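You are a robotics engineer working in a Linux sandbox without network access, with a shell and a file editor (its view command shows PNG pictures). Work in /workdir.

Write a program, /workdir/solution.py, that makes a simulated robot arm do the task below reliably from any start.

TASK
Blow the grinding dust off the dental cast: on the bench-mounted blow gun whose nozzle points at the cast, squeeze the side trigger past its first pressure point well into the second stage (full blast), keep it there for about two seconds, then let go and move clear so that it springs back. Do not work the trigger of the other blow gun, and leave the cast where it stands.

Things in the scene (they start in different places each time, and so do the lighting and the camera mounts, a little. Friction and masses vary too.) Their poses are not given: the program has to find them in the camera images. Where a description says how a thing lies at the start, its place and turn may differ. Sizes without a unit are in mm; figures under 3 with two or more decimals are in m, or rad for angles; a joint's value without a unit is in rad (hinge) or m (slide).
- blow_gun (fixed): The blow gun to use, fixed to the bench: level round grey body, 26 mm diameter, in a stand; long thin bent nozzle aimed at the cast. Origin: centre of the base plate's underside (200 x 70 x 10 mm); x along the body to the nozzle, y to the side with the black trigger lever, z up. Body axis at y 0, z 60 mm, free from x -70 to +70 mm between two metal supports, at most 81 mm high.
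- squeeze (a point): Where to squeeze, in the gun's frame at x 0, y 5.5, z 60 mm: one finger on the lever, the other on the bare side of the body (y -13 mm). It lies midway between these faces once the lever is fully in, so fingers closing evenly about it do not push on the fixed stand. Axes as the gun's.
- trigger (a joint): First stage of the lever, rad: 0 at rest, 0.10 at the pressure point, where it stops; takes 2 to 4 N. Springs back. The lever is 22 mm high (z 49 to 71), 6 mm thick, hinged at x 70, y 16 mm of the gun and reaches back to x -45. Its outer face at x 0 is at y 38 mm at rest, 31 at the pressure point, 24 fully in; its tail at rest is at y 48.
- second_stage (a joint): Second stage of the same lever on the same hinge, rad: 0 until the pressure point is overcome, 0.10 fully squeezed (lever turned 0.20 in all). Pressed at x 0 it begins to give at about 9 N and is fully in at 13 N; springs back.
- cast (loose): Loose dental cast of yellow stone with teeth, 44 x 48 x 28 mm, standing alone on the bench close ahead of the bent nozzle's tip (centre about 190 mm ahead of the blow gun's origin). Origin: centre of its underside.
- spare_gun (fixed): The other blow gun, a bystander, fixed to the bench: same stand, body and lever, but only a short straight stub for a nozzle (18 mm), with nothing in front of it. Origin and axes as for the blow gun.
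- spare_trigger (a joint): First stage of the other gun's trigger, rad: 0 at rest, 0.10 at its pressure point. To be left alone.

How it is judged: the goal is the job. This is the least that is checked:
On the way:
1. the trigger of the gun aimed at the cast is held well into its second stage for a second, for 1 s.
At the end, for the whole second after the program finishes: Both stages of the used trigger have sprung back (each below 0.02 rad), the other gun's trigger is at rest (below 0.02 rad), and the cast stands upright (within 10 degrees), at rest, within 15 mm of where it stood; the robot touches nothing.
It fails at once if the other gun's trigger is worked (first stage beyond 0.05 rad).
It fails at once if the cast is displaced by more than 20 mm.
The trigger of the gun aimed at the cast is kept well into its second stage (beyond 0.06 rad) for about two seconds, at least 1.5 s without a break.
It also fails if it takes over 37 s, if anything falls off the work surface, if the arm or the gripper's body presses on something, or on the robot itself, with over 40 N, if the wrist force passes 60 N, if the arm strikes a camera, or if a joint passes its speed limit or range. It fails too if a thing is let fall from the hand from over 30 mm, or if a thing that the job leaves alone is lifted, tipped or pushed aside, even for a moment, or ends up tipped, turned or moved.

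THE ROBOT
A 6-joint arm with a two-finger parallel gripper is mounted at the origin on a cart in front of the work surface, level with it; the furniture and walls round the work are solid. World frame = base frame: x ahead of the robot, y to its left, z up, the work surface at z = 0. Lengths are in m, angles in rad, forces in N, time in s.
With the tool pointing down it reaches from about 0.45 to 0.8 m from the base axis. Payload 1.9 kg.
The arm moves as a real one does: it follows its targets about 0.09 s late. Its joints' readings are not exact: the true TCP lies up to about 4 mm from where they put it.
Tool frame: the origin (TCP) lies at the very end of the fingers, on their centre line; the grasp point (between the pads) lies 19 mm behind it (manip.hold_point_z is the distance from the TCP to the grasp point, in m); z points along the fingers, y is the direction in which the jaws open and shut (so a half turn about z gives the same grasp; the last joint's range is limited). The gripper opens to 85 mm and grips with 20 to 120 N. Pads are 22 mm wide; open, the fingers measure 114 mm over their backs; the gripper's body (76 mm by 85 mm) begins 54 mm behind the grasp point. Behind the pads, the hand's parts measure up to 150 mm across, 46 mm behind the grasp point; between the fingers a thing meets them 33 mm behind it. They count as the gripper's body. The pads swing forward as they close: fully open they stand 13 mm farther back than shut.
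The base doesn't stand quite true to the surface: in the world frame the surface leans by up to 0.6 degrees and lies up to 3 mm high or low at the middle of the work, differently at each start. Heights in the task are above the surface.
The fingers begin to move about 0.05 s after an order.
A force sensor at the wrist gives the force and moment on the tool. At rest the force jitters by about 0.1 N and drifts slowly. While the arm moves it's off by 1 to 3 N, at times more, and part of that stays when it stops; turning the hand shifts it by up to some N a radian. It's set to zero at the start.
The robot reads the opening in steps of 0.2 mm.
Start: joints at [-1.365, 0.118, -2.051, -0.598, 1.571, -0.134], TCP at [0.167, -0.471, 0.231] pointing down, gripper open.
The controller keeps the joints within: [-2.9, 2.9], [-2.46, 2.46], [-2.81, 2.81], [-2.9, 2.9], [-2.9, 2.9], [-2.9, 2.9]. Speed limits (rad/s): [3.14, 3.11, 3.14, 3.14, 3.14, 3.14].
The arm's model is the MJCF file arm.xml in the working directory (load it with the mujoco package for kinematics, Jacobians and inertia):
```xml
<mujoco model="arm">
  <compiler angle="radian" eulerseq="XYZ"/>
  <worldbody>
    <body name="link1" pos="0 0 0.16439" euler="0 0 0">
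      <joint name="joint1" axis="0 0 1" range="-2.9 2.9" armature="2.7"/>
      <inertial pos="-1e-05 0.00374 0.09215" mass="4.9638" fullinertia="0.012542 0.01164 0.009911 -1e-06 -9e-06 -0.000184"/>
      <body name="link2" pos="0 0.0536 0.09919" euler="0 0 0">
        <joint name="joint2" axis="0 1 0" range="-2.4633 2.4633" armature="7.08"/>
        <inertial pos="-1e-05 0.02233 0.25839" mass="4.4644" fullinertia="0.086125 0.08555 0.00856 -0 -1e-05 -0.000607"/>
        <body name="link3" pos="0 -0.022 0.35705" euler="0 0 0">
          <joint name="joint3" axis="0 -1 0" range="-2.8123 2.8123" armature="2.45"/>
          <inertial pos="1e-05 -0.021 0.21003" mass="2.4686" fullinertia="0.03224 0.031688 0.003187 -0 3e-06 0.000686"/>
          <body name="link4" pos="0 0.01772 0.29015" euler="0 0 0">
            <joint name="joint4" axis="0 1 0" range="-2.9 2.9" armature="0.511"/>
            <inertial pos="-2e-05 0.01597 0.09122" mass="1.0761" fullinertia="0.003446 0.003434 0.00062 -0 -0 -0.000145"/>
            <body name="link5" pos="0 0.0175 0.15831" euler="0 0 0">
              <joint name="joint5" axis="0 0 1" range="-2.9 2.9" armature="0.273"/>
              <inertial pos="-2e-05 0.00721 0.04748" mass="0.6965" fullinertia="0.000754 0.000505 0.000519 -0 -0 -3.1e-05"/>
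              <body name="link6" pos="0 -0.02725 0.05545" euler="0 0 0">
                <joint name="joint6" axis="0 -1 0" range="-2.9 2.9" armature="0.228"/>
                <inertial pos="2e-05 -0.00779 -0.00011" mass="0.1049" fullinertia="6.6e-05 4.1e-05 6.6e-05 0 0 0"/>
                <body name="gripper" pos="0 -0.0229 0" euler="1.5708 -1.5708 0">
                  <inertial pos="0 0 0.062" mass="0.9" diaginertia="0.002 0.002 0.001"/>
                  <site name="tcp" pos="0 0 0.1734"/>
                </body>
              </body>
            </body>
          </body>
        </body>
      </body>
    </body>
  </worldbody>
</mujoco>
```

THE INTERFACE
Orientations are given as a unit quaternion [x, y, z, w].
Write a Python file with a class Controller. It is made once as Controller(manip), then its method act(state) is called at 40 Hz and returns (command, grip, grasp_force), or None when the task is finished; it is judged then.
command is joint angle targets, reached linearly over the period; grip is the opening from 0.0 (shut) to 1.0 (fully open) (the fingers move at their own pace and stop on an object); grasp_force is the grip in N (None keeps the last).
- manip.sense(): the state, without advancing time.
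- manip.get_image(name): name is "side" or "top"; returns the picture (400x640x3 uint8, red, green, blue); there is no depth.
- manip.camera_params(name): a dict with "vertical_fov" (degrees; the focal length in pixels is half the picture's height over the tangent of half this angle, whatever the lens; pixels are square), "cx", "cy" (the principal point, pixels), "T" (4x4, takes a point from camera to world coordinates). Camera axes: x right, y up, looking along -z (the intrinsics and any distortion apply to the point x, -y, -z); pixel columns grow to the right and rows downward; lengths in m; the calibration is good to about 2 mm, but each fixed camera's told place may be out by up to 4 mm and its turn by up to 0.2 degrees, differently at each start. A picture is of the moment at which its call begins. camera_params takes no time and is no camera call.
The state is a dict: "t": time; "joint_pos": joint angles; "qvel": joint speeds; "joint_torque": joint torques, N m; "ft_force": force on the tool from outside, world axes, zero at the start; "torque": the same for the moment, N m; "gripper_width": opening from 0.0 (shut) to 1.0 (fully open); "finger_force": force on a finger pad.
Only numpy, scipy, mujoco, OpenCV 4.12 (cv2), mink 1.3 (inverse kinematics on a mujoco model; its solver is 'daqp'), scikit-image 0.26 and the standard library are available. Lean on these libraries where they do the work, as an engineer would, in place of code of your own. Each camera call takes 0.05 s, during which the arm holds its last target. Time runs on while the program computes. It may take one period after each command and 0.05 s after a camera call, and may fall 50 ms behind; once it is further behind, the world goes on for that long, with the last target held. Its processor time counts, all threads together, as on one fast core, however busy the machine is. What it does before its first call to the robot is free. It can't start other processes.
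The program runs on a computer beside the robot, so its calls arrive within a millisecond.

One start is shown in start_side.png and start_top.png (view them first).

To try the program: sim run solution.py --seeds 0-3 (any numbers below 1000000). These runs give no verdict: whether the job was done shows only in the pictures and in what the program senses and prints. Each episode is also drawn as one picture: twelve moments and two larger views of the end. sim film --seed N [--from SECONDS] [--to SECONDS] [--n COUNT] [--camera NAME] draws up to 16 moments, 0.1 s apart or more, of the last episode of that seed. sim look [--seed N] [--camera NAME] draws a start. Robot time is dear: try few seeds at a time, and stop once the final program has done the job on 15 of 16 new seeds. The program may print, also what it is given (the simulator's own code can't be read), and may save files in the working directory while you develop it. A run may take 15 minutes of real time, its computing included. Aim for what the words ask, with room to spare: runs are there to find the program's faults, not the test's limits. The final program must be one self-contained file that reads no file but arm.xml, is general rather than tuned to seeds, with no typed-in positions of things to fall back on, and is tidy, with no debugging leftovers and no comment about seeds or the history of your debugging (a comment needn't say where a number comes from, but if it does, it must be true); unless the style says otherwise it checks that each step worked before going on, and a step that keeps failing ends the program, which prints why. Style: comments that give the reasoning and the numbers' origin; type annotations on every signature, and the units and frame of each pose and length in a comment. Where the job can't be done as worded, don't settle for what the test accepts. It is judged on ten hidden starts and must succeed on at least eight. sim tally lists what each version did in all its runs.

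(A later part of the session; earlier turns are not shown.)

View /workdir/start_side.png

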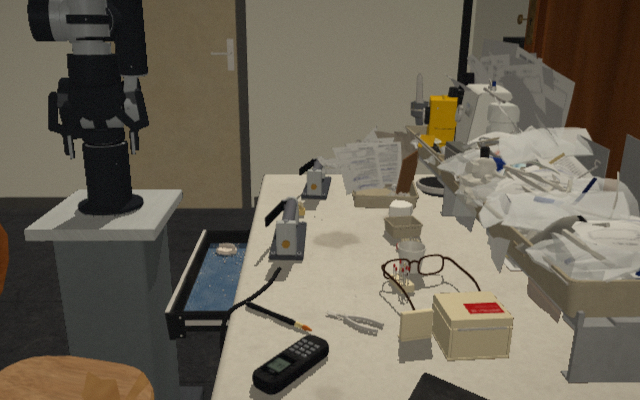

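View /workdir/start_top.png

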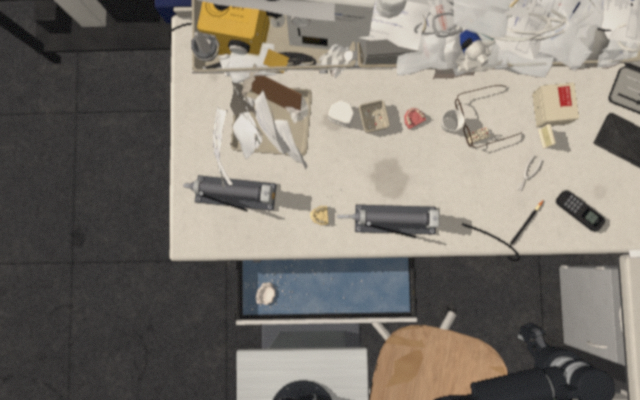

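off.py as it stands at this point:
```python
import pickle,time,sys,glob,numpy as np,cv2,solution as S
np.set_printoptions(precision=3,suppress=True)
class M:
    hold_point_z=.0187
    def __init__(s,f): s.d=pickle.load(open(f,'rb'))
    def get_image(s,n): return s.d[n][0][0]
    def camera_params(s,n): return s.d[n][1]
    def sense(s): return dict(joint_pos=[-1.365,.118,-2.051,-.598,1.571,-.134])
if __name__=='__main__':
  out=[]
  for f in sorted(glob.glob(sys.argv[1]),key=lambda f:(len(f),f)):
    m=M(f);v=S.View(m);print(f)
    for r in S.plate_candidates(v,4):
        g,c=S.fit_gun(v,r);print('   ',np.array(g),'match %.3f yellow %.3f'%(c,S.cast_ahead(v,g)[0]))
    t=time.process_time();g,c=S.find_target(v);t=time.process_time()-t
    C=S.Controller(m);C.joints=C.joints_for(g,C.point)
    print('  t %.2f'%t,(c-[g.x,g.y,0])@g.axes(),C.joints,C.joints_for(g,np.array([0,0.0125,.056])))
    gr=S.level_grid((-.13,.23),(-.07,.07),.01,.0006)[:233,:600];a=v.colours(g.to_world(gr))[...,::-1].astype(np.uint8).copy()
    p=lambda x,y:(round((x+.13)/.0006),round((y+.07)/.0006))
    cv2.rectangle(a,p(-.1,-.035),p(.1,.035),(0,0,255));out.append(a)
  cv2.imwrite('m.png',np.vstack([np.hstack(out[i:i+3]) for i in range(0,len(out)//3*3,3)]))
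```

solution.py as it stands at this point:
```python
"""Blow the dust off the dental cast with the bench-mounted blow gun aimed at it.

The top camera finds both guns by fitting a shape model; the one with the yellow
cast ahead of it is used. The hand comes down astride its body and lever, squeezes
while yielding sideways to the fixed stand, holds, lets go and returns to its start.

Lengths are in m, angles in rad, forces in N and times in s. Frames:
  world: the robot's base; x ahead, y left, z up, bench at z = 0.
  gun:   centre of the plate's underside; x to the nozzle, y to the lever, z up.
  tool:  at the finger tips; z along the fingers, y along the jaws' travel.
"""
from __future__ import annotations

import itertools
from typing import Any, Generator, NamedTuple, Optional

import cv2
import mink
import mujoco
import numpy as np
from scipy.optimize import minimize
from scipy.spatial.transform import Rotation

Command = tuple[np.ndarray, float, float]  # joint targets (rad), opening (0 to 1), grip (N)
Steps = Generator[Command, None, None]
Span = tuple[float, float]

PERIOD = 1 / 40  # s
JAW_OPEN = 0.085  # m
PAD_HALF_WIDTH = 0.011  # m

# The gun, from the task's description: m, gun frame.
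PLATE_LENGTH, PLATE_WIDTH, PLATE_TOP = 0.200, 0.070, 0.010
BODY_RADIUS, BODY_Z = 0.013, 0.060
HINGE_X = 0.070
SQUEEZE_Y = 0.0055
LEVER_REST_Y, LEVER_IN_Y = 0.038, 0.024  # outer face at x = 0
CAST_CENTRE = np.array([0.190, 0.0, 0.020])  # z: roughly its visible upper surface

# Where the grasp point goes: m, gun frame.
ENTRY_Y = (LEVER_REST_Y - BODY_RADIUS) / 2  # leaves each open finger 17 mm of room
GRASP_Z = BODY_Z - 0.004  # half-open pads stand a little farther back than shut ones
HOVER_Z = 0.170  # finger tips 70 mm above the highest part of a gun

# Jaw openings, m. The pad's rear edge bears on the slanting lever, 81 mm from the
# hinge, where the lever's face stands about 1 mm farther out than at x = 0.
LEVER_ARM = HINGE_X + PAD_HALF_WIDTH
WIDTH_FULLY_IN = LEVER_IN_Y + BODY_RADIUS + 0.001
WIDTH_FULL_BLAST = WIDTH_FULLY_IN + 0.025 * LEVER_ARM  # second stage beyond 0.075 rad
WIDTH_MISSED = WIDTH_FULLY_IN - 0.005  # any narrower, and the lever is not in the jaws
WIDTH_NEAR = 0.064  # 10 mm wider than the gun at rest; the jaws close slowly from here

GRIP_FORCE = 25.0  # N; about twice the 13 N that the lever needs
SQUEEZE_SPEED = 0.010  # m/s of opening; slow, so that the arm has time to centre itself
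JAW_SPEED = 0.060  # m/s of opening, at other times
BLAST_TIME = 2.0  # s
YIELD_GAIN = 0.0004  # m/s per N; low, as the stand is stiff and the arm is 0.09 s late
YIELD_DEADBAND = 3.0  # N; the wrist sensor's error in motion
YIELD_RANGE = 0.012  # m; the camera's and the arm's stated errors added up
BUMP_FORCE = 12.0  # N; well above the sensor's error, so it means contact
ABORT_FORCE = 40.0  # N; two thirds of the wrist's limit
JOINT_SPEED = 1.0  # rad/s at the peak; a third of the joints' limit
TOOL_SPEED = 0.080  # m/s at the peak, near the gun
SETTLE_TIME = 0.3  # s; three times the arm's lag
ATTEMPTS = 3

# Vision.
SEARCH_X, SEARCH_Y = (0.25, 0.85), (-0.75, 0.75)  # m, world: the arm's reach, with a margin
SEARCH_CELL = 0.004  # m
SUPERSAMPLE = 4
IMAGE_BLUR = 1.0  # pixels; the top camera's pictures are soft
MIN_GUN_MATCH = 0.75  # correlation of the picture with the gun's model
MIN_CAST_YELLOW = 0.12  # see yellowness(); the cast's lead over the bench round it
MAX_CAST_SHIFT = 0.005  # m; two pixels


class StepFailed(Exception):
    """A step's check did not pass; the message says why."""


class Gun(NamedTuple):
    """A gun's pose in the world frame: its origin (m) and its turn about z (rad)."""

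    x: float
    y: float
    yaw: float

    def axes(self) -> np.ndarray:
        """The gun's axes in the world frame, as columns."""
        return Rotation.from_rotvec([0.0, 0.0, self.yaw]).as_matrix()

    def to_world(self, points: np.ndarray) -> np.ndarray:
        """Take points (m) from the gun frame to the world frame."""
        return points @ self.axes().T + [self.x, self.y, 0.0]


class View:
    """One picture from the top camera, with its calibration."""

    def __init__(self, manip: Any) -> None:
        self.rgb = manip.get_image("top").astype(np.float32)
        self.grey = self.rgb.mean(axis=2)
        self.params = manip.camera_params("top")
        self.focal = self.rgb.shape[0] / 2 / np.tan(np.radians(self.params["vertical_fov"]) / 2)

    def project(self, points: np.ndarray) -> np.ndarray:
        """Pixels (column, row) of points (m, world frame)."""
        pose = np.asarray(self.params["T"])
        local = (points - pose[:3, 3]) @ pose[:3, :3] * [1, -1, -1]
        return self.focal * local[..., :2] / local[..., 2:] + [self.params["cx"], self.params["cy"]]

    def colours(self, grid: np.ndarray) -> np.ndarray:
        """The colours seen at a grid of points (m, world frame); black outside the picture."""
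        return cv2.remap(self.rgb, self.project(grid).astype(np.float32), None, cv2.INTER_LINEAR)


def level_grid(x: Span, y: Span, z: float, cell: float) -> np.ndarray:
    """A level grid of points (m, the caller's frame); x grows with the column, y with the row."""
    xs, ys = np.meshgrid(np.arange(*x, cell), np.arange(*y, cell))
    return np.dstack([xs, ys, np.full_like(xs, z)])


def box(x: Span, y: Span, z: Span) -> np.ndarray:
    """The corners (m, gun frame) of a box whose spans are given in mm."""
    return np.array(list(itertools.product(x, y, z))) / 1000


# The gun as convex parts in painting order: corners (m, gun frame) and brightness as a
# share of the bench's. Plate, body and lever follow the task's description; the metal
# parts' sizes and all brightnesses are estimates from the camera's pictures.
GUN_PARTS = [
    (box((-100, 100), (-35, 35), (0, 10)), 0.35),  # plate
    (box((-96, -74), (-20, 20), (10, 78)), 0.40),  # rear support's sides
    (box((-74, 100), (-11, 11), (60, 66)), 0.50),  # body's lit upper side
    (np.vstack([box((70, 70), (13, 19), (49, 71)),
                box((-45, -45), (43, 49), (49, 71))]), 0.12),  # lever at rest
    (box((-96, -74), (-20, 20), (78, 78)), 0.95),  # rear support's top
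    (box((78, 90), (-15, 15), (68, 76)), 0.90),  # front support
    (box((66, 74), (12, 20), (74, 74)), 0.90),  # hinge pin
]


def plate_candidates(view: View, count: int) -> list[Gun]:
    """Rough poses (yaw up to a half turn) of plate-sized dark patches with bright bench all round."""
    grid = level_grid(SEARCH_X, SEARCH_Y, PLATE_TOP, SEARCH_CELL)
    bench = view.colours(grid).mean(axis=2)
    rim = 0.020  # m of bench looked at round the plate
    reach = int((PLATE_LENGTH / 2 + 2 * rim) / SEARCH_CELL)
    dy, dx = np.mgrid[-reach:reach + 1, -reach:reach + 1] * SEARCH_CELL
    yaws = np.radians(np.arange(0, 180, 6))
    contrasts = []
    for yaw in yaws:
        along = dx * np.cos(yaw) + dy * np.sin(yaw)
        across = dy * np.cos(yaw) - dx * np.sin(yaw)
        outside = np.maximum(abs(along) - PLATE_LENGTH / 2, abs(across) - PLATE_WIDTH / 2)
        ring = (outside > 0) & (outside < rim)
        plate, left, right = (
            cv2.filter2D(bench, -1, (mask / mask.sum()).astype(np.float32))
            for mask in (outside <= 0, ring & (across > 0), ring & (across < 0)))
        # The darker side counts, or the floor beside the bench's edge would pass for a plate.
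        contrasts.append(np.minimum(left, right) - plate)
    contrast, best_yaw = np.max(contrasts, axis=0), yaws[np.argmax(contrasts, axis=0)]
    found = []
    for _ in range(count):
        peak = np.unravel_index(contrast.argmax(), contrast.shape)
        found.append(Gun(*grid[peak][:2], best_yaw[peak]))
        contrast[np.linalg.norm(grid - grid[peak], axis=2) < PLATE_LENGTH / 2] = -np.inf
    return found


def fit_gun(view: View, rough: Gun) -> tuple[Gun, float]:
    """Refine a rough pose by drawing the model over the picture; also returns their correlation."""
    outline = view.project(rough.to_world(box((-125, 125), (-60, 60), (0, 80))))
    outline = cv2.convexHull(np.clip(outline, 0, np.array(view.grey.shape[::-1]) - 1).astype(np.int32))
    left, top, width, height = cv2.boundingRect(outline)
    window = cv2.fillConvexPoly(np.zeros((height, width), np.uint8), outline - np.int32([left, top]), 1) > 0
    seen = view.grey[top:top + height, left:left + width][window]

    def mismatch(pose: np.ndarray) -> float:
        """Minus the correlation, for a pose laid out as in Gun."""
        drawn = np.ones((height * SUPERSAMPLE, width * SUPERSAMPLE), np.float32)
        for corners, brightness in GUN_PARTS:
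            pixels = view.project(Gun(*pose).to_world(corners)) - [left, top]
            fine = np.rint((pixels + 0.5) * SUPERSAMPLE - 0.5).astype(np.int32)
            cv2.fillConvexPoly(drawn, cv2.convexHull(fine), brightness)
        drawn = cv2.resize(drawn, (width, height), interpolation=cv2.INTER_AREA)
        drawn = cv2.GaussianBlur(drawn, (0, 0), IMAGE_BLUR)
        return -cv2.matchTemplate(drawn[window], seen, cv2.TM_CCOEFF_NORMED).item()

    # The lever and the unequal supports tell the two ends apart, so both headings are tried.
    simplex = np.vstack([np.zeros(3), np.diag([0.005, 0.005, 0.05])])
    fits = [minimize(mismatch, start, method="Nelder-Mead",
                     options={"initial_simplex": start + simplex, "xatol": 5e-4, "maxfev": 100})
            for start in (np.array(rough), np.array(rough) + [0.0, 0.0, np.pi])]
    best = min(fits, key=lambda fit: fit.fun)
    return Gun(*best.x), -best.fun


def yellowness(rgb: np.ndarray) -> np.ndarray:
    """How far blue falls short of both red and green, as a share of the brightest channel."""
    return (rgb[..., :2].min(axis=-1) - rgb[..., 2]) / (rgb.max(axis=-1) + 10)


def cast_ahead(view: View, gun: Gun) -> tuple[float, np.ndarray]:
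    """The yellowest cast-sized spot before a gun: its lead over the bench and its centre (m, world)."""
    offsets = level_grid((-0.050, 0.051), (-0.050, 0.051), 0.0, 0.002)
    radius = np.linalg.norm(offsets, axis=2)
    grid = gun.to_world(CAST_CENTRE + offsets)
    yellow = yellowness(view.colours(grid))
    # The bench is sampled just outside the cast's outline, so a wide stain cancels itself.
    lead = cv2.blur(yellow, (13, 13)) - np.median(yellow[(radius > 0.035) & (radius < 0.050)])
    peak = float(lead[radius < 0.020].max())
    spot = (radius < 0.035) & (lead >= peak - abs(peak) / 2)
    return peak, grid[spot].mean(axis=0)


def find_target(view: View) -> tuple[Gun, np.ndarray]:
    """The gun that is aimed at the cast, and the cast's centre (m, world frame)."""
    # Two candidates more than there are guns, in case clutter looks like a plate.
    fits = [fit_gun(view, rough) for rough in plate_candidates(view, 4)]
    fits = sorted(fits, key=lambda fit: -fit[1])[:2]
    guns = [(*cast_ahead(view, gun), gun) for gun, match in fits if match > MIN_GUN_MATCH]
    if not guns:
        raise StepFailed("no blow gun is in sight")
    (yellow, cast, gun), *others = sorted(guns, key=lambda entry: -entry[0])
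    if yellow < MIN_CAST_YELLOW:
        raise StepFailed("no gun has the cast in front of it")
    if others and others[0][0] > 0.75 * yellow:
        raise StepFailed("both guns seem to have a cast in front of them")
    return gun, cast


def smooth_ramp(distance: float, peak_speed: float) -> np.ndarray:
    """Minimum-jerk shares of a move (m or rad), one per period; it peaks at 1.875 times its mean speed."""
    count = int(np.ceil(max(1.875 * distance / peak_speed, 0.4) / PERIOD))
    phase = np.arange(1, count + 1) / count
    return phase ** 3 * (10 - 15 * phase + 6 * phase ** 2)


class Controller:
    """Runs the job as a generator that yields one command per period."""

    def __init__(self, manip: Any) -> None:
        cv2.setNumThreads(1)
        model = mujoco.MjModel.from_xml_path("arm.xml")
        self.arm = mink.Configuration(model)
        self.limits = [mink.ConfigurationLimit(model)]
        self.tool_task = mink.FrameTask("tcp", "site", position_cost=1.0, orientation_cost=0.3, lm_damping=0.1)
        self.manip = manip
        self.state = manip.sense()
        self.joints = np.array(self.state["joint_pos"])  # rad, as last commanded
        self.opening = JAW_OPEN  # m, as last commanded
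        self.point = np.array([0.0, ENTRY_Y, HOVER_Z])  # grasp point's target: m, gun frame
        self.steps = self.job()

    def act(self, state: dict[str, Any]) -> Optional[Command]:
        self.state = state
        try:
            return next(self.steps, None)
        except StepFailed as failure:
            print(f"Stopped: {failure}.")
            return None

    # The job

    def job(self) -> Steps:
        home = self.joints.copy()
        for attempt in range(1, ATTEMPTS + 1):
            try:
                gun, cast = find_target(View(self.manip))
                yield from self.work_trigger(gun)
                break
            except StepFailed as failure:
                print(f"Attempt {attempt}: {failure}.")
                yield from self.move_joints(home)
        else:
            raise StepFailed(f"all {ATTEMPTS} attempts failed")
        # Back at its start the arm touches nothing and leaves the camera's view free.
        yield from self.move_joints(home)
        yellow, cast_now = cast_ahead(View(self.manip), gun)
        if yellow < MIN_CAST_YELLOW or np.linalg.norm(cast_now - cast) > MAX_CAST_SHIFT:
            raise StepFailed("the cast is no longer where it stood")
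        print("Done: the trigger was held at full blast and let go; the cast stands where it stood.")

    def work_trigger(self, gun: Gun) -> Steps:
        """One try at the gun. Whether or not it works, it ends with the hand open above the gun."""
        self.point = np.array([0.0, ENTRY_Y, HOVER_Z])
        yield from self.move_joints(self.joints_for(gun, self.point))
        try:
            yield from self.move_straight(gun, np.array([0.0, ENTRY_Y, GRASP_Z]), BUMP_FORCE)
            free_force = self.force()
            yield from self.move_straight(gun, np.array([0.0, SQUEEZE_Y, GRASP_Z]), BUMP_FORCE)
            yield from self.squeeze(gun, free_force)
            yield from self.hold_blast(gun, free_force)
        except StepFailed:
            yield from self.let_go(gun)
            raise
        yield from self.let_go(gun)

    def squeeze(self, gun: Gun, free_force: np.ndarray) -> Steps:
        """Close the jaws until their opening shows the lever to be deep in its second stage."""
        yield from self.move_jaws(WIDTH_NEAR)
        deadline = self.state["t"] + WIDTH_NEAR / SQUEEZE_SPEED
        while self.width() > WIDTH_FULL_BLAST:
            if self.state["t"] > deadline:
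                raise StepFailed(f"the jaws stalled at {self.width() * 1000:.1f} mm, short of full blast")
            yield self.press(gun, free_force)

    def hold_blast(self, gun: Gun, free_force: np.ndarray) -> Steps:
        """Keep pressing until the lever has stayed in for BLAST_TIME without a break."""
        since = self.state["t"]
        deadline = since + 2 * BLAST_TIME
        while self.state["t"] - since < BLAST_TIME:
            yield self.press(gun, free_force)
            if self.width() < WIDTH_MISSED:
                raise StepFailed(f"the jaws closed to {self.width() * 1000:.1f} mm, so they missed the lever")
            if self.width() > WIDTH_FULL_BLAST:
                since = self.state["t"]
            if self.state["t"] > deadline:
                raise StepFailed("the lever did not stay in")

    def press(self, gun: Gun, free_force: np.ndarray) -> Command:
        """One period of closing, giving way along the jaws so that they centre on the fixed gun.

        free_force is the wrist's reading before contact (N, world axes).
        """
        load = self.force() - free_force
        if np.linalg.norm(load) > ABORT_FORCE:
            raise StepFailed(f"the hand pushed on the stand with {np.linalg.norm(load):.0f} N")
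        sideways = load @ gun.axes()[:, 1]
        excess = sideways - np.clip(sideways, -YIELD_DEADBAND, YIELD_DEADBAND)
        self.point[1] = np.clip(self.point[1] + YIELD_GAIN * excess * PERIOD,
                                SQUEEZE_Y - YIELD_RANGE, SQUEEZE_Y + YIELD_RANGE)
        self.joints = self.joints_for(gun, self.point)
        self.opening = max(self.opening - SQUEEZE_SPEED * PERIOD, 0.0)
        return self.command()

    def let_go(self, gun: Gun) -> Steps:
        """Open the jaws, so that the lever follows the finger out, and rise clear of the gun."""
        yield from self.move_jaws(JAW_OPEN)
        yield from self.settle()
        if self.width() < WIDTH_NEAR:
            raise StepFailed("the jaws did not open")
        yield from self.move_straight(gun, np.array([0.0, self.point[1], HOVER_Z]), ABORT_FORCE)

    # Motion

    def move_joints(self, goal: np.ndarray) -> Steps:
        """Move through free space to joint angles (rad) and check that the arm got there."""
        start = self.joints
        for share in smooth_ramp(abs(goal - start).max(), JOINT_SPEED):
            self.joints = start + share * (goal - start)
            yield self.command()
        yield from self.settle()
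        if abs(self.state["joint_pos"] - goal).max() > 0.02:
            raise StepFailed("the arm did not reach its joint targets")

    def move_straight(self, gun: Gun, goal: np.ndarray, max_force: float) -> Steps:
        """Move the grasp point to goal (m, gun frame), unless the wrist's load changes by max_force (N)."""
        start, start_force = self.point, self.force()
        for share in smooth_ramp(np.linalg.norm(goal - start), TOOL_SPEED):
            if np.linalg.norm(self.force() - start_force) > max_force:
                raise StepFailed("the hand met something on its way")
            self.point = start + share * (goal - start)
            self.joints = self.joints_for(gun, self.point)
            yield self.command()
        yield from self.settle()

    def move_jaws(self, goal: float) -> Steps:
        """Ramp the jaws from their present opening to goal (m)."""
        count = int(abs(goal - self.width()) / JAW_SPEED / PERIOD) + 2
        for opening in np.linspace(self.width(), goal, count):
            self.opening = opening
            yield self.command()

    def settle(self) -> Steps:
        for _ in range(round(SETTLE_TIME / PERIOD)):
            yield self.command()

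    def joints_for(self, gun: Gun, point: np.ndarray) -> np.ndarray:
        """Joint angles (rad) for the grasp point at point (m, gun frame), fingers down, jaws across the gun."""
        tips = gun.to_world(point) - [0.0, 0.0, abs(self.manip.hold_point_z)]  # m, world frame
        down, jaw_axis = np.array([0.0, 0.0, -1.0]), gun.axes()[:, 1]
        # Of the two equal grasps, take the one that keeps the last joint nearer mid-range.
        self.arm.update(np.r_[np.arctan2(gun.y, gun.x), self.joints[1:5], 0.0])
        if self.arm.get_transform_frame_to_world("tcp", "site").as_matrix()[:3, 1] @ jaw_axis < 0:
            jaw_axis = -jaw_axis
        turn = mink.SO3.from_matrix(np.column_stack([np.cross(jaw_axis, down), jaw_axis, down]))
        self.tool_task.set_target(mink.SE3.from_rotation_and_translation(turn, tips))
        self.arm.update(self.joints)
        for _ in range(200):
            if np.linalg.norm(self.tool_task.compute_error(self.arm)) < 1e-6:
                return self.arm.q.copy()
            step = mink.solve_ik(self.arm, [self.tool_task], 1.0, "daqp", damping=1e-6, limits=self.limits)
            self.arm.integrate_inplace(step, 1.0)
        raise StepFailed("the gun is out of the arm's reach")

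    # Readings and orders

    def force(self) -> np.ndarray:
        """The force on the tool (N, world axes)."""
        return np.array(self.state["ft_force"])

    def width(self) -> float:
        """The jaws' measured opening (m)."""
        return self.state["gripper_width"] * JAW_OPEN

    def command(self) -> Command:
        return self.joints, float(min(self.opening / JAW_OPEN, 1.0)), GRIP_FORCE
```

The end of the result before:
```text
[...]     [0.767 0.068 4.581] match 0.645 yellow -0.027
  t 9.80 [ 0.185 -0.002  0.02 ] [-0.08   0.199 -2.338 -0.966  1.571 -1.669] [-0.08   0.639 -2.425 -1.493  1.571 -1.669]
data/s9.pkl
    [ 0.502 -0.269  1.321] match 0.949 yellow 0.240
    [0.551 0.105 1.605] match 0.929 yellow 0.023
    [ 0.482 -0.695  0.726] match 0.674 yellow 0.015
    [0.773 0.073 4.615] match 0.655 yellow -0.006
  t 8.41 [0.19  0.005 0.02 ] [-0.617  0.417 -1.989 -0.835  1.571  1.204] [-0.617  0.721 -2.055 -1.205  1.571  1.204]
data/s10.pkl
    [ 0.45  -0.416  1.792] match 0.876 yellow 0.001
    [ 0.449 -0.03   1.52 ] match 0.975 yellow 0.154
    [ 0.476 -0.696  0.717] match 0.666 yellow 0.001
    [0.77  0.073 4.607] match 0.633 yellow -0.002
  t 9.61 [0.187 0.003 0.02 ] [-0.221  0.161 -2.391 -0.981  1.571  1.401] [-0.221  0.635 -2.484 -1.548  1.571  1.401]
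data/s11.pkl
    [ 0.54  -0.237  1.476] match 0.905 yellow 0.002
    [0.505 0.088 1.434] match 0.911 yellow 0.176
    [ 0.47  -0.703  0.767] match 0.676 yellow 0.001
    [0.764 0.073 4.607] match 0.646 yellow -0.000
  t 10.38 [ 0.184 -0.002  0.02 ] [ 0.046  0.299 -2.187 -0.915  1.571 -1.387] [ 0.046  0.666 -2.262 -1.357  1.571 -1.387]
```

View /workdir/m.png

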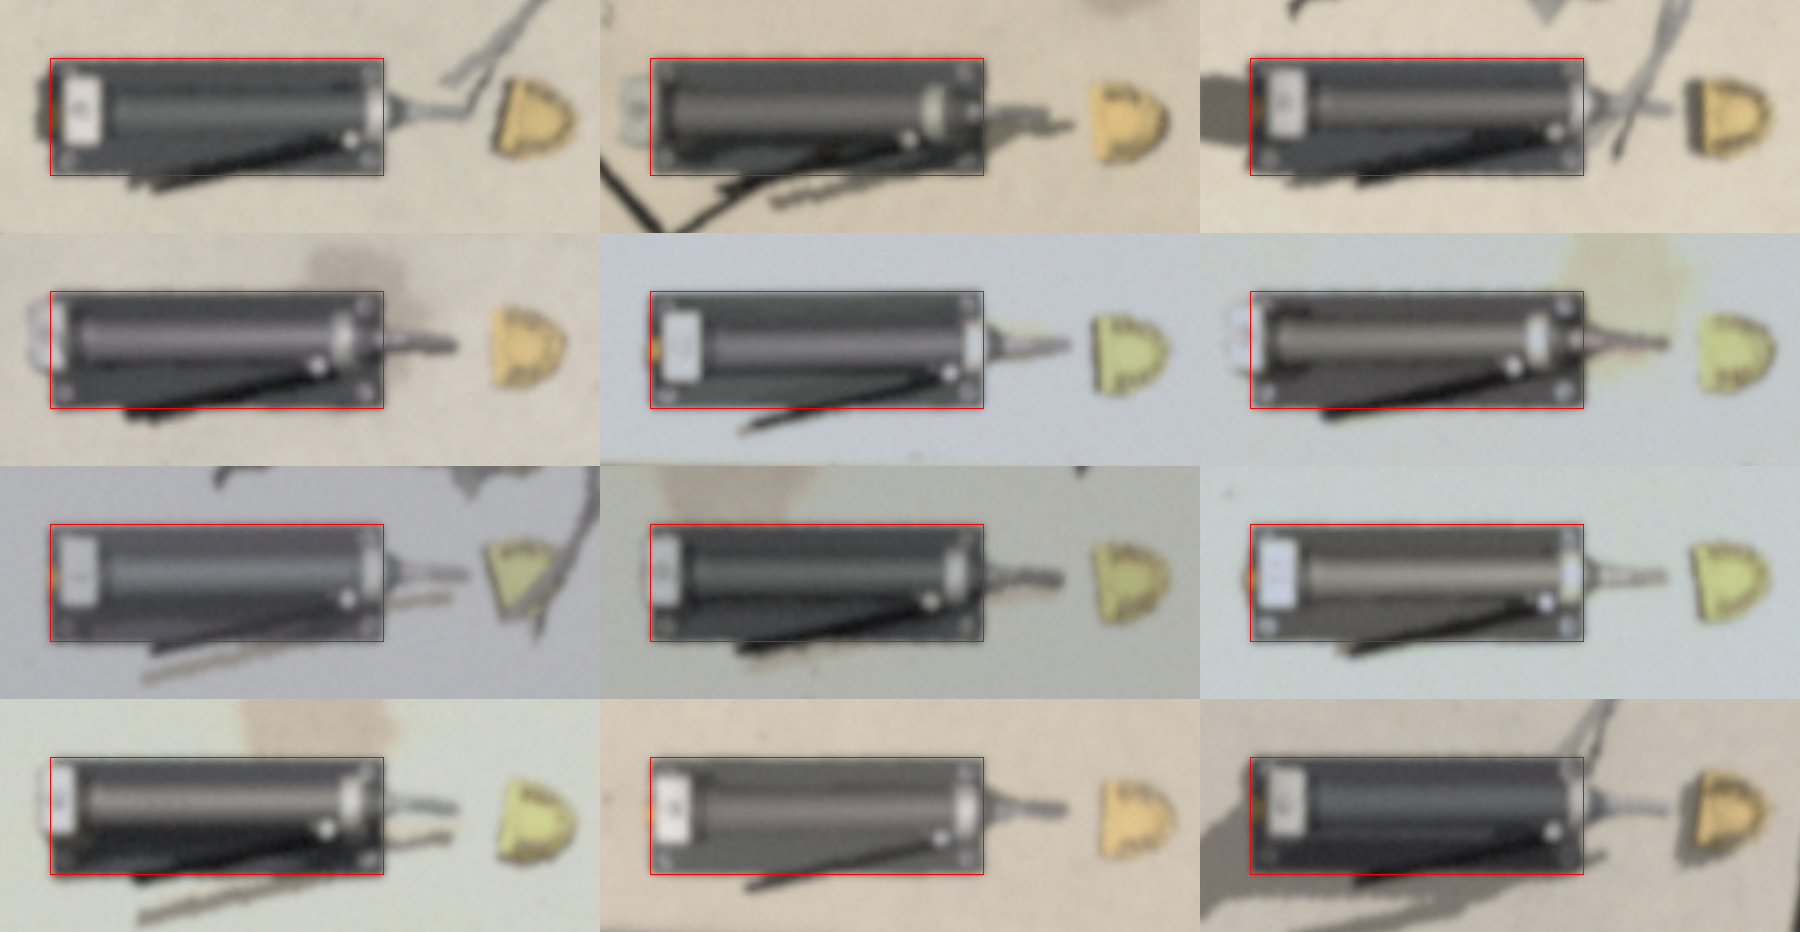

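```bash
cd /workdir; python - <<'E'
s=open('solution.py').read()
s=s.replace("-cv2.matchTemplate(drawn[window], seen, cv2.TM_CCOEFF_NORMED).item()","-np.corrcoef(drawn[window], seen)[0, 1]")
s=s.replace('''short of both red and green, as a share of the brightest channel."""
    return (rgb[..., :2].min(axis=-1) - rgb[..., 2]) / (rgb.max(axis=-1) + 10)''','''short of red and green, as a share of their mean; the 10 quiets dark pixels."""
    warm = rgb[..., :2].mean(axis=-1)
    return (warm - rgb[..., 2]) / (warm + 10)''')
s=s.replace("MIN_GUN_MATCH = 0.75","MIN_GUN_MATCH = 0.78").replace("MIN_CAST_YELLOW = 0.12","MIN_CAST_YELLOW = 0.14")
open('solution.py','w').write(s)
E
python off.py 'data/s*.pkl' | grep -E 'match 0.[89]| t ' | cut -c1-60
cat > mkdbg.sh <<'E'
cp solution.py dbg.py; cat >> dbg.py <<'F'

import pickle
_C=Controller
class Controller(_C):
    def __init__(s,m):
        super().__init__(m); s.log=[]; s.g=None
    def work_trigger(s,g):
        s.g=g; print('gun',np.round(g,3)); yield from super().work_trigger(g)
    def act(s,st):
        r=super().act(st)
        if s.g: s.log.append([st['t'],*s.point[1:]*1e3,s.opening*1e3,s.width()*1e3,st['finger_force'],*(s.force()@s.g.axes())])
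        if r is None:
            k='%.5f'%s.manip.camera_params('top')['T'][0][3]; print('KEY',k)
            np.save(f'/workdir/data/log{k}.npy',s.log)
        return r
F
E
cat > plot.py <<'E'
import sys,re,numpy as np
np.set_printoptions(precision=1,suppress=True,linewidth=150,threshold=99999)
for k in re.findall(r'KEY (\S+)',open(sys.argv[1]).read()):
    L=np.load(f'data/log{k}.npy');b=L[L[:,4]<40.5]
    if len(sys.argv)>2: print(L[L[:,2]<100][::5])
    print(k,'t0 %.1f'%L[1,0],'blast %.2f'%(b[-1,0]-b[0,0]),'w %.1f y %.1f ff %.1f'%tuple(np.median(b[:,[4,1,5]],0)),'Fmax',abs(L[:,6:]).max(0),'Fhold',np.median(b[:,6:],0))
E
sh mkdbg.sh; sim run dbg.py --seeds 0 | tee r.log; python plot.py r.log v
```

```text
    [ 0.477 -0.262  1.493] match 0.980 yellow 0.000
    [0.494 0.049 1.209] match 0.969 yellow 0.227
  t 0.58 [0.188 0.002 0.02 ] [-0.028  0.267 -2.238 -0.933  1
    [ 0.514 -0.002  1.416] match 0.950 yellow 0.000
    [ 0.461 -0.413  1.629] match 0.904 yellow 0.211
  t 0.56 [0.185 0.003 0.02 ] [-0.855  0.529 -1.788 -0.746  1
    [0.556 0.069 1.362] match 0.911 yellow 0.225
    [ 0.597 -0.262  1.35 ] match 0.936 yellow 0.001
  t 0.58 [0.186 0.001 0.02 ] [ 0.008  0.399 -2.021 -0.849  1
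    [0.533 0.046 1.451] match 0.973 yellow 0.001
    [ 0.556 -0.308  1.618] match 0.964 yellow 0.231
  t 0.52 [ 0.184 -0.     0.02 ] [-0.624  0.56  -1.731 -0.72 
    [ 0.474 -0.305  1.577] match 0.960 yellow 0.006
    [0.441 0.079 1.55 ] match 0.976 yellow 0.282
  t 0.53 [0.184 0.003 0.02 ] [ 0.029  0.156 -2.397 -0.983  1
    [ 0.542 -0.347  1.671] match 0.965 yellow 0.272
    [0.532 0.067 1.58 ] match 0.961 yellow -0.000
  t 0.50 [0.189 0.002 0.02 ] [-0.687  0.579 -1.695 -0.703  1
    [ 0.546 -0.354  1.326] match 0.970 yellow 0.051
    [ 0.541 -0.005  1.342] match 0.965 yellow 0.220
  t 0.55 [ 0.179 -0.007  0.02 ] [-0.13   0.358 -2.091 -0.878
    [ 0.507 -0.165  1.417] match 0.969 yellow 0.248
  t 0.55 [ 0.186 -0.     0.02 ] [-0.447  0.342 -2.116 -0.888
    [ 0.508 -0.39   1.433] match 0.966 yellow 0.099
    [0.466 0.031 1.588] match 0.974 yellow 0.292
  t 0.56 [ 0.185 -0.002  0.02 ] [-0.08   0.199 -2.338 -0.966
    [ 0.502 -0.269  1.321] match 0.949 yellow 0.243
    [0.551 0.105 1.605] match 0.929 yellow 0.024
  t 0.54 [0.19  0.005 0.02 ] [-0.617  0.417 -1.989 -0.835  1
    [ 0.45  -0.416  1.792] match 0.876 yellow 0.001
    [ 0.449 -0.03   1.52 ] match 0.975 yellow 0.204
  t 0.56 [0.187 0.003 0.02 ] [-0.221  0.161 -2.391 -0.981  1
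    [ 0.54  -0.237  1.476] match 0.905 yellow 0.001
    [0.505 0.088 1.434] match 0.911 yellow 0.231
  t 0.55 [ 0.184 -0.002  0.02 ] [ 0.046  0.299 -2.187 -0.915
seed 0: ran (20.25 s, 0.53 s of it while the program computed)
  peaks (forces smoothed over 0.04 s; joint_speed as a share of its limit): {'wrist_N': 36.75, 'joint_speed': 0.32}
  printed:
    gun [0.494 0.049 1.209]
    Done: the trigger was held at full blast and let go; the cast stands where it stood.
    KEY 0.37886
seed 0 drawn, picture: /workdir/pics/film_13_0.png
1 run
[[  4.9  12.5  98.2  85.   85.1   0.   -2.    0.3  -0. ]
 [  5.   12.5  88.9  85.   85.1   0.   -1.9   0.3  -0.1]
 [  5.2  12.5  80.5  85.   85.1   0.   -2.6   1.4  -0.6]
 [  5.3  12.5  73.1  85.   85.1   0.   -2.3   0.4  -0.4]
 [  5.4  12.5  67.   85.   85.1   0.   -1.8   0.8  -0.8]
 [  5.5  12.5  62.3  85.   85.1   0.   -2.2   0.4   0.2]
 [  5.7  12.5  59.   85.   85.1   0.   -2.    0.9  -0. ]
 [  5.8  12.5  57.1  85.   85.1   0.   -1.9   0.6  -0.1]
 [  5.9  12.5  56.2  85.   85.1   0.   -2.1   0.4  -0. ]
 [  6.   12.5  56.   85.   85.1   0.   -1.7   0.5  -0.1]
 [  6.2  12.5  56.   85.   85.1   0.   -1.7   0.4  -0.3]
 [  6.3  12.5  56.   85.   85.1   0.   -1.7   0.5  -0.2]
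 [  6.4  12.4  56.   85.   85.1   0.   -1.7   0.5  -0.3]
 [  6.5   9.8  56.   85.   85.1   0.   -1.9   0.5  -0.4]
 [  6.7   6.2  56.   85.   85.1   0.   -1.8   0.4  -0.3]
 [  6.8   5.5  56.   85.   85.1   0.   -1.9   0.6  -0.3]
 [  6.9   5.5  56.   85.   85.1   0.   -1.9   0.9   0.3]
 [  7.    5.5  56.   85.   85.1   0.   -2.    0.7  -0.4]
 [  7.2   5.5  56.   80.8  85.1   0.   -1.8   0.9  -0. ]
 [  7.3   5.5  56.   73.8  78.4   0.   -1.6   0.5  -0.4]
 [  7.4   5.5  56.   66.8  71.3   0.   -1.8   0.5  -0.3]
 [  7.5   5.5  56.   63.2  64.4   1.3  -2.3   3.    2. ]
 [  7.7   5.5  56.   62.   62.9   1.4  -2.9   3.2   2.4]
 [  7.8   5.5  56.   60.8  61.6   1.4  -2.1   3.3   2.3]
 [  7.9   5.5  56.   59.5  60.3   1.5  -2.7   3.5   2.7]
 [  8.    5.5  56.   58.2  59.    1.6  -2.4   3.5   2.7]
 [  8.2   5.5  56.   57.   57.9   1.7  -2.7   3.7   3. ]
 [  8.3   5.5  56.   55.7  56.6   1.7  -3.3   4.    3.2]
 [  8.4   5.6  56.   54.5  55.3   1.8  -3.5   4.3   3.5]
 [  8.5   5.6  56.   53.2  54.2   1.9  -3.5   4.4   3.6]
 [  8.7   5.7  56.   52.   52.9   2.8  -3.5   6.3   3.8]
 [  8.8   5.9  56.   50.7  51.6   4.   -5.8   8.6   4.8]
 [  8.9   6.2  56.   49.5  50.4   4.2  -8.3   9.6   5.7]
 [  9.    6.5  56.   48.2  49.1   4.3  -7.3   9.8   6.1]
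 [  9.2   6.8  56.   47.   47.8   4.5  -7.2  10.    6.5]
 [  9.3   7.2  56.   45.7  46.7   4.5  -6.7  10.1   8.1]
 [  9.4   7.5  56.   44.5  45.4   4.5  -4.    9.6   8.5]
 [  9.5   7.8  56.   43.2  44.1   4.6  -3.    9.5   9.5]
 [  9.7   8.1  56.   42.   43.    4.5  -1.1   9.3   9.7]
 [  9.8   8.4  56.   40.7  41.7   4.7  -1.3   9.7  10.4]
 [  9.9   8.7  56.   39.5  40.4   4.7   0.1   9.7  10.2]
 [ 10.    8.9  56.   38.2  39.3   8.9  -0.6   2.5   5.3]
 [ 10.2   8.6  56.   37.   38.2  17.5  -0.3 -13.3  -6.4]
 [ 10.3   7.6  56.   35.7  37.   26.    2.3 -29.  -16.9]
 [ 10.4   6.4  56.   34.5  35.7  25.1   2.7 -25.1 -26.7]
 [ 10.5   5.7  56.   33.2  35.4  26.1  -1.7 -11.3 -12.1]
 [ 10.7   5.5  56.   32.   35.4  25.4  -4.3  -5.1  -5. ]
 [ 10.8   5.4  56.   30.7  35.2  25.2  -5.2  -3.2  -2.9]
 [ 10.9   5.4  56.   29.5  35.2  25.1  -5.4  -2.4  -2. ]
 [ 11.    5.4  56.   28.2  35.2  24.9  -6.2  -0.9  -1. ]
 [ 11.2   5.4  56.   27.   35.2  24.9  -6.8   0.1  -0.4]
 [ 11.3   5.4  56.   25.7  35.2  24.9  -7.    0.4  -0.2]
 [ 11.4   5.4  56.   24.5  35.2  24.9  -7.    0.4  -0.1]
 [ 11.5   5.4  56.   23.2  35.2  24.9  -7.    0.3  -0.2]
 [ 11.7   5.4  56.   22.   35.2  24.9  -6.9   0.4  -0.1]
 [ 11.8   5.4  56.   20.7  35.2  24.9  -6.9   0.3  -0.2]
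 [ 11.9   5.4  56.   19.5  35.2  24.9  -7.    0.3  -0.3]
 [ 12.    5.4  56.   39.6  35.2  24.9  -7.    0.3  -0.3]
 [ 12.2   5.4  56.   46.9  42.3   4.9   0.1  10.1   5.9]
 [ 12.3   5.4  56.   54.2  49.5   3.8   4.7   8.2   1.3]
 [ 12.4   5.4  56.   61.6  56.8   1.5   0.7   3.7  -2.2]
 [ 12.5   5.4  56.   68.9  64.2   1.1  -0.2   2.7  -2. ]
 [ 12.7   5.4  56.   76.2  71.5   0.   -1.9   0.4   0.4]
 [ 12.8   5.4  56.   83.5  78.7   0.   -1.6   0.6  -0. ]
 [ 12.9   5.4  56.   85.   84.9   0.   -1.6   0.5   0. ]
 [ 13.    5.4  56.   85.   85.1   0.   -1.8   0.5  -0.1]
 [ 13.2   5.4  56.   85.   85.1   0.   -1.7   0.4  -0. ]
 [ 13.3   5.4  56.3  85.   85.1   0.   -1.7   0.5  -0.1]
 [ 13.4   5.4  57.3  85.   85.1   0.   -1.7   0.6   0.1]
 [ 13.5   5.4  59.6  85.   85.1   0.   -1.5   1.1  -0.2]
 [ 13.7   5.4  63.1  85.   85.1   0.   -2.3   0.7  -0.7]
 [ 13.8   5.4  68.1  85.   85.1   0.   -1.9   0.5   0.2]
 [ 13.9   5.4  74.5  85.   85.1   0.   -2.2   1.   -0.1]
 [ 14.    5.4  82.1  85.   85.1   0.   -2.2   1.   -0.5]
 [ 14.2   5.4  90.7  85.   85.1   0.   -1.2   0.9  -0.3]]
0.37886 t0 0.6 blast 2.20 w 35.2 y 5.4 ff 24.9 Fmax [10.9 29.  26.7] Fhold [-5.8  0.1 -0.3]
```

```bash
cd /workdir; python - <<'E'
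s=open('solution.py').read()
def rep(a,b):
    global s
    assert s.count(a)==1,a
    s=s.replace(a,b)
def between(a,b,new):
    global s
    s=s[:s.index(a)]+new+s[s.index(b):]
rep("PAD_HALF_WIDTH = 0.011  # m\n","PAD_SWING = 0.013  # m that the pads advance between open and shut\n")
rep("HINGE_X = 0.070\n","")
rep("GRASP_Z = BODY_Z - 0.004  # half-open pads stand a little farther back than shut ones","GRASP_Z = BODY_Z - 0.004  # the pads cover the lever, and the palm clears the body by 16 mm")
between("# Jaw openings","GRIP_FORCE =",'''# Jaw openings, m.
WIDTH_NEAR = 2 * (LEVER_REST_Y - SQUEEZE_Y) + 0.006  # a pad's edge meets the slanting lever 3 mm early
WIDTH_FULLY_IN = LEVER_IN_Y + BODY_RADIUS
WIDTH_FULL_BLAST = WIDTH_FULLY_IN + 0.002  # within 0.03 rad of the stop, 70 mm from the hinge
WIDTH_MISSED = (WIDTH_FULLY_IN + 2 * BODY_RADIUS) / 2  # halfway to gripping the bare body

LEVER_IN_FORCE = 15.0  # N; more than the 13 N at which the lever is fully in
''')
between("BLAST_TIME =","YIELD_GAIN =","BLAST_TIME = 1.8  # s at the stop; with the way in and out, about 2 s of full blast\n")
rep("        self.steps = self.job()","        self.free_force = self.force()  # the wrist's reading before contact: N, world axes\n        self.steps = self.job()")
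rep("            free_force = self.force()","            self.free_force = self.force()")
rep("self.squeeze(gun, free_force)","self.squeeze(gun)")
rep("self.hold_blast(gun, free_force)","self.hold_blast(gun)")
between("    def squeeze(","    def let_go(",'''    def squeeze(self, gun: Gun) -> Steps:
        """Close the jaws until the lever is at the end of its second stage."""
        yield from self.move_jaws(WIDTH_NEAR)
        deadline = self.state["t"] + WIDTH_NEAR / SQUEEZE_SPEED
        while not self.at_full_blast(gun):
            if self.state["t"] > deadline:
                raise StepFailed(f"the jaws stalled at {self.width() * 1000:.1f} mm, short of full blast")
            yield self.press(gun)

    def hold_blast(self, gun: Gun) -> Steps:
        """Keep pressing until the lever has stayed in for BLAST_TIME without a break."""
        since = self.state["t"]
        deadline = since + 2 * BLAST_TIME
        while self.state["t"] - since < BLAST_TIME:
            yield self.press(gun)
            if not self.at_full_blast(gun):
                since = self.state["t"]
            if self.state["t"] > deadline:
                raise StepFailed("the lever did not stay in")

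    def press(self, gun: Gun) -> Command:
        """One period of closing, giving way along the jaws so that they centre on the fixed gun."""
        load = self.load(gun)
        if np.linalg.norm(load) > ABORT_FORCE:
            raise StepFailed(f"the hand pushed on the stand with {np.linalg.norm(load):.0f} N")
        if self.width() < WIDTH_MISSED:
            raise StepFailed(f"the jaws closed to {self.width() * 1000:.1f} mm, so they missed the lever")
        # Until the lever is at its stop, its spring pushes on a centred hand too: that is borne.
        borne = YIELD_DEADBAND if self.lever_force(gun) > LEVER_IN_FORCE else LEVER_IN_FORCE
        excess = load[1] - np.clip(load[1], -YIELD_DEADBAND, borne)
        self.point[1] = np.clip(self.point[1] + YIELD_GAIN * excess * PERIOD,
                                SQUEEZE_Y - YIELD_RANGE, SQUEEZE_Y + YIELD_RANGE)
        # Rising as the pads swing forward (their arc taken as a parabola) spares the lever their drag.
        self.point[2] = GRASP_Z + PAD_SWING * max(WIDTH_NEAR ** 2 - self.width() ** 2, 0.0) / JAW_OPEN ** 2
        self.joints = self.joints_for(gun, self.point)
        self.opening = max(self.opening - SQUEEZE_SPEED * PERIOD, 0.0)
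        return self.command()

''')
rep("    def width(self)",'''    def load(self, gun: Gun) -> np.ndarray:
        """The force that the gun puts on the hand (N, gun axes)."""
        return (self.force() - self.free_force) @ gun.axes()

    def lever_force(self, gun: Gun) -> float:
        """The force on the lever (N): the gripper reads the two pads' mean, the wrist their difference."""
        return self.state["finger_force"] + self.load(gun)[1] / 2

    def at_full_blast(self, gun: Gun) -> bool:
        """Whether both the opening and the force show the lever to be fully in."""
        return self.width() < WIDTH_FULL_BLAST and self.lever_force(gun) > LEVER_IN_FORCE

    def width(self)''')
open('solution.py','w').write(s)
E
sh mkdbg.sh; sim run dbg.py --seeds 0-2 | tee r.log; python plot.py r.log;  python plot.py r.log v | awk 'NR>90 && NR<150'
```

```text
seed 0: ran (20.9 s, 0.53 s of it while the program computed)
  peaks (forces smoothed over 0.04 s; joint_speed as a share of its limit): {'wrist_N': 17.24, 'joint_speed': 0.32}
  printed:
    gun [0.494 0.049 1.209]
    Done: the trigger was held at full blast and let go; the cast stands where it stood.
    KEY 0.37886
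seed 1: ran (34.49 s, 0.99 s of it while the program computed)
  peaks (forces smoothed over 0.04 s; joint_speed as a share of its limit): {'wrist_N': 40.94, 'joint_speed': 0.31}
  printed:
    gun [ 0.461 -0.413  1.629]
    Attempt 1: the hand pushed on the stand with 40 N.
    gun [ 0.461 -0.413  1.629]
    Done: the trigger was held at full blast and let go; the cast stands where it stood.
    KEY 0.39222
seed 2: ran (21.01 s, 0.48 s of it while the program computed)
  peaks (forces smoothed over 0.04 s; joint_speed as a share of its limit): {'wrist_N': 15.77, 'joint_speed': 0.32}
  printed:
    gun [0.556 0.069 1.362]
    Done: the trigger was held at full blast and let go; the cast stands where it stood.
    KEY 0.36293
seed 0 drawn, picture: /workdir/pics/film_16_0.png
seed 1 drawn, picture: /workdir/pics/film_16_1.png
seed 2 drawn, picture: /workdir/pics/film_16_2.png
3 run
0.37886 t0 0.6 blast 2.43 w 35.2 y 5.5 ff 25.8 Fmax [14.1 12.9  9.6] Fhold [-7.9 -2.  -9.4]
0.39222 t0 0.6 blast 18.04 w 35.0 y -1.4 ff 26.8 Fmax [21.1 20.5 29.8] Fhold [ -5.6  -5.2 -19.4]
0.36293 t0 0.6 blast 2.45 w 35.0 y 5.1 ff 25.7 Fmax [10.2 12.2 10.1] Fhold [-5.  -2.6 -7.9]
 [  4.8  12.5  56.2  85.   85.1   0.    0.4  -0.2   0.1]
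 [  5.   12.5  56.   85.   85.1   0.   -0.2  -0.    0.2]
 [  5.1  12.5  56.   85.   85.1   0.   -0.   -0.    0.3]
 [  5.2  12.5  56.   85.   85.1   0.   -0.   -0.    0.2]
 [  5.3  12.4  56.   85.   85.1   0.   -0.1  -0.    0.4]
 [  5.5   9.8  56.   85.   85.1   0.   -0.2   0.1   0.3]
 [  5.6   6.2  56.   85.   85.1   0.    0.1  -0.1   0.2]
 [  5.7   5.5  56.   85.   85.1   0.   -0.1   0.1  -0.1]
 [  5.8   5.5  56.   85.   85.1   0.   -0.1   0.1   0.2]
 [  6.    5.5  56.   85.   85.1   0.    0.2   0.4   0. ]
 [  6.1   5.5  56.   80.8  85.1   0.   -0.    0.2   0.3]
 [  6.2   5.5  56.   73.8  78.4   0.    0.3   0.4   0. ]
 [  6.3   5.5  56.   70.2  71.3   0.    0.2   0.4  -0.1]
 [  6.5   5.5  56.3  69.   69.8   0.    0.2   0.4  -0. ]
 [  6.6   5.5  56.6  67.8  68.5   0.    0.4   0.2   0. ]
 [  6.7   5.5  56.9  66.5  67.4   0.    0.1   0.3   0.2]
 [  6.8   5.5  57.2  65.2  66.1   0.    0.4   0.    0.1]
 [  7.    5.5  57.5  64.   64.8   0.    0.5   0.1   0.2]
 [  7.1   5.5  57.8  62.8  63.5   0.   -0.1  -0.1   0.2]
 [  7.2   5.5  58.1  61.5  62.4   0.   -0.1   0.3  -0.1]
 [  7.3   5.5  58.4  60.2  61.    0.   -0.1   0.3   0.1]
 [  7.5   5.5  58.6  59.   59.7   0.   -0.    0.3   0.1]
 [  7.6   5.5  58.9  57.7  58.6   0.    0.    0.4   0.2]
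 [  7.7   5.5  59.2  56.5  57.3   0.2  -0.1   0.5   0.1]
 [  7.8   5.5  59.4  55.2  56.    1.1  -1.2   2.7   0.5]
 [  8.    5.5  59.6  54.   54.9   1.2  -1.7   2.7   0.3]
 [  8.1   5.5  59.9  52.7  53.6   1.3  -2.    3.2   0.4]
 [  8.2   5.5  60.1  51.5  52.3   1.4  -2.    3.1   0.2]
 [  8.3   5.5  60.4  50.2  51.    1.5  -2.2   3.5   0.2]
 [  8.4   5.5  60.6  49.   49.9   1.6  -2.3   3.6  -0.3]
 [  8.6   5.5  60.8  47.7  48.6   1.7  -2.7   4.1  -0.2]
 [  8.7   5.5  61.   46.5  47.3   1.8  -2.9   4.3  -0.3]
 [  8.8   5.5  61.2  45.2  46.2   2.7  -3.3   2.6  -0.9]
 [  8.9   5.4  61.5  44.   44.9   7.5  -6.6  -6.   -7.3]
 [  9.1   5.1  61.6  42.7  43.7  10.2  -9.7 -11.  -11.4]
 [  9.2   4.7  61.8  41.5  42.6  16.3 -12.4 -13.4 -14.3]
 [  9.3   4.1  62.   40.2  41.3  18.2 -14.3 -15.5 -17.8]
 [  9.4   3.4  62.2  39.   40.2  19.7 -16.4 -17.2 -21.2]
 [  9.6   2.7  62.3  37.7  38.9  21.  -18.  -18.6 -24.3]
 [  9.7   1.9  62.5  36.5  37.6  22.1 -19.8 -19.5 -27.5]
 [  9.8   1.9  62.5  43.4  38.7   7.9  -3.1   7.7  -5.3]
 [  9.9   1.9  62.5  50.8  46.    4.2   6.1   8.3  -5. ]
 [ 10.1   1.9  62.5  58.2  53.4   1.6   2.    2.8  -2.4]
 [ 10.2   1.9  62.5  65.7  60.9   1.1   1.5   1.8  -1.4]
 [ 10.3   1.9  62.5  73.1  68.3   0.   -0.2  -0.2   0.4]
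 [ 10.4   1.9  62.5  80.5  75.8   0.    0.1  -0.2   0.5]
 [ 10.6   1.9  62.5  85.   83.2   0.    0.2  -0.1   0.2]
 [ 10.7   1.9  62.5  85.   85.1   0.    0.1  -0.2   0.1]
 [ 10.8   1.9  62.5  85.   85.1   0.    0.3  -0.2   0.1]
 [ 10.9   1.9  62.6  85.   85.1   0.    0.2  -0.4   0.1]
 [ 11.1   1.9  63.4  85.   85.1   0.    0.1  -0.4   0.1]
 [ 11.2   1.9  65.3  85.   85.1   0.    0.1   0.    0.2]
 [ 11.3   1.9  68.6  85.   85.1   0.    0.5  -0.   -0.1]
 [ 11.4   1.9  73.4  85.   85.1   0.   -0.2  -0.1  -0.2]
 [ 11.6   1.9  79.6  85.   85.1   0.    0.1   0.1  -0.4]
 [ 11.7   1.9  87.2  85.   85.1   0.    0.1   0.4  -0.7]
 [ 11.8   1.9  95.9  85.   85.1   0.    0.3   0.1   0. ]
 [ 19.4  12.5  94.4  85.   85.1   0.    0.2   0.1   0.1]
 [ 19.5  12.5  85.4  85.   85.1   0.   -0.4   0.2  -0.2]
```

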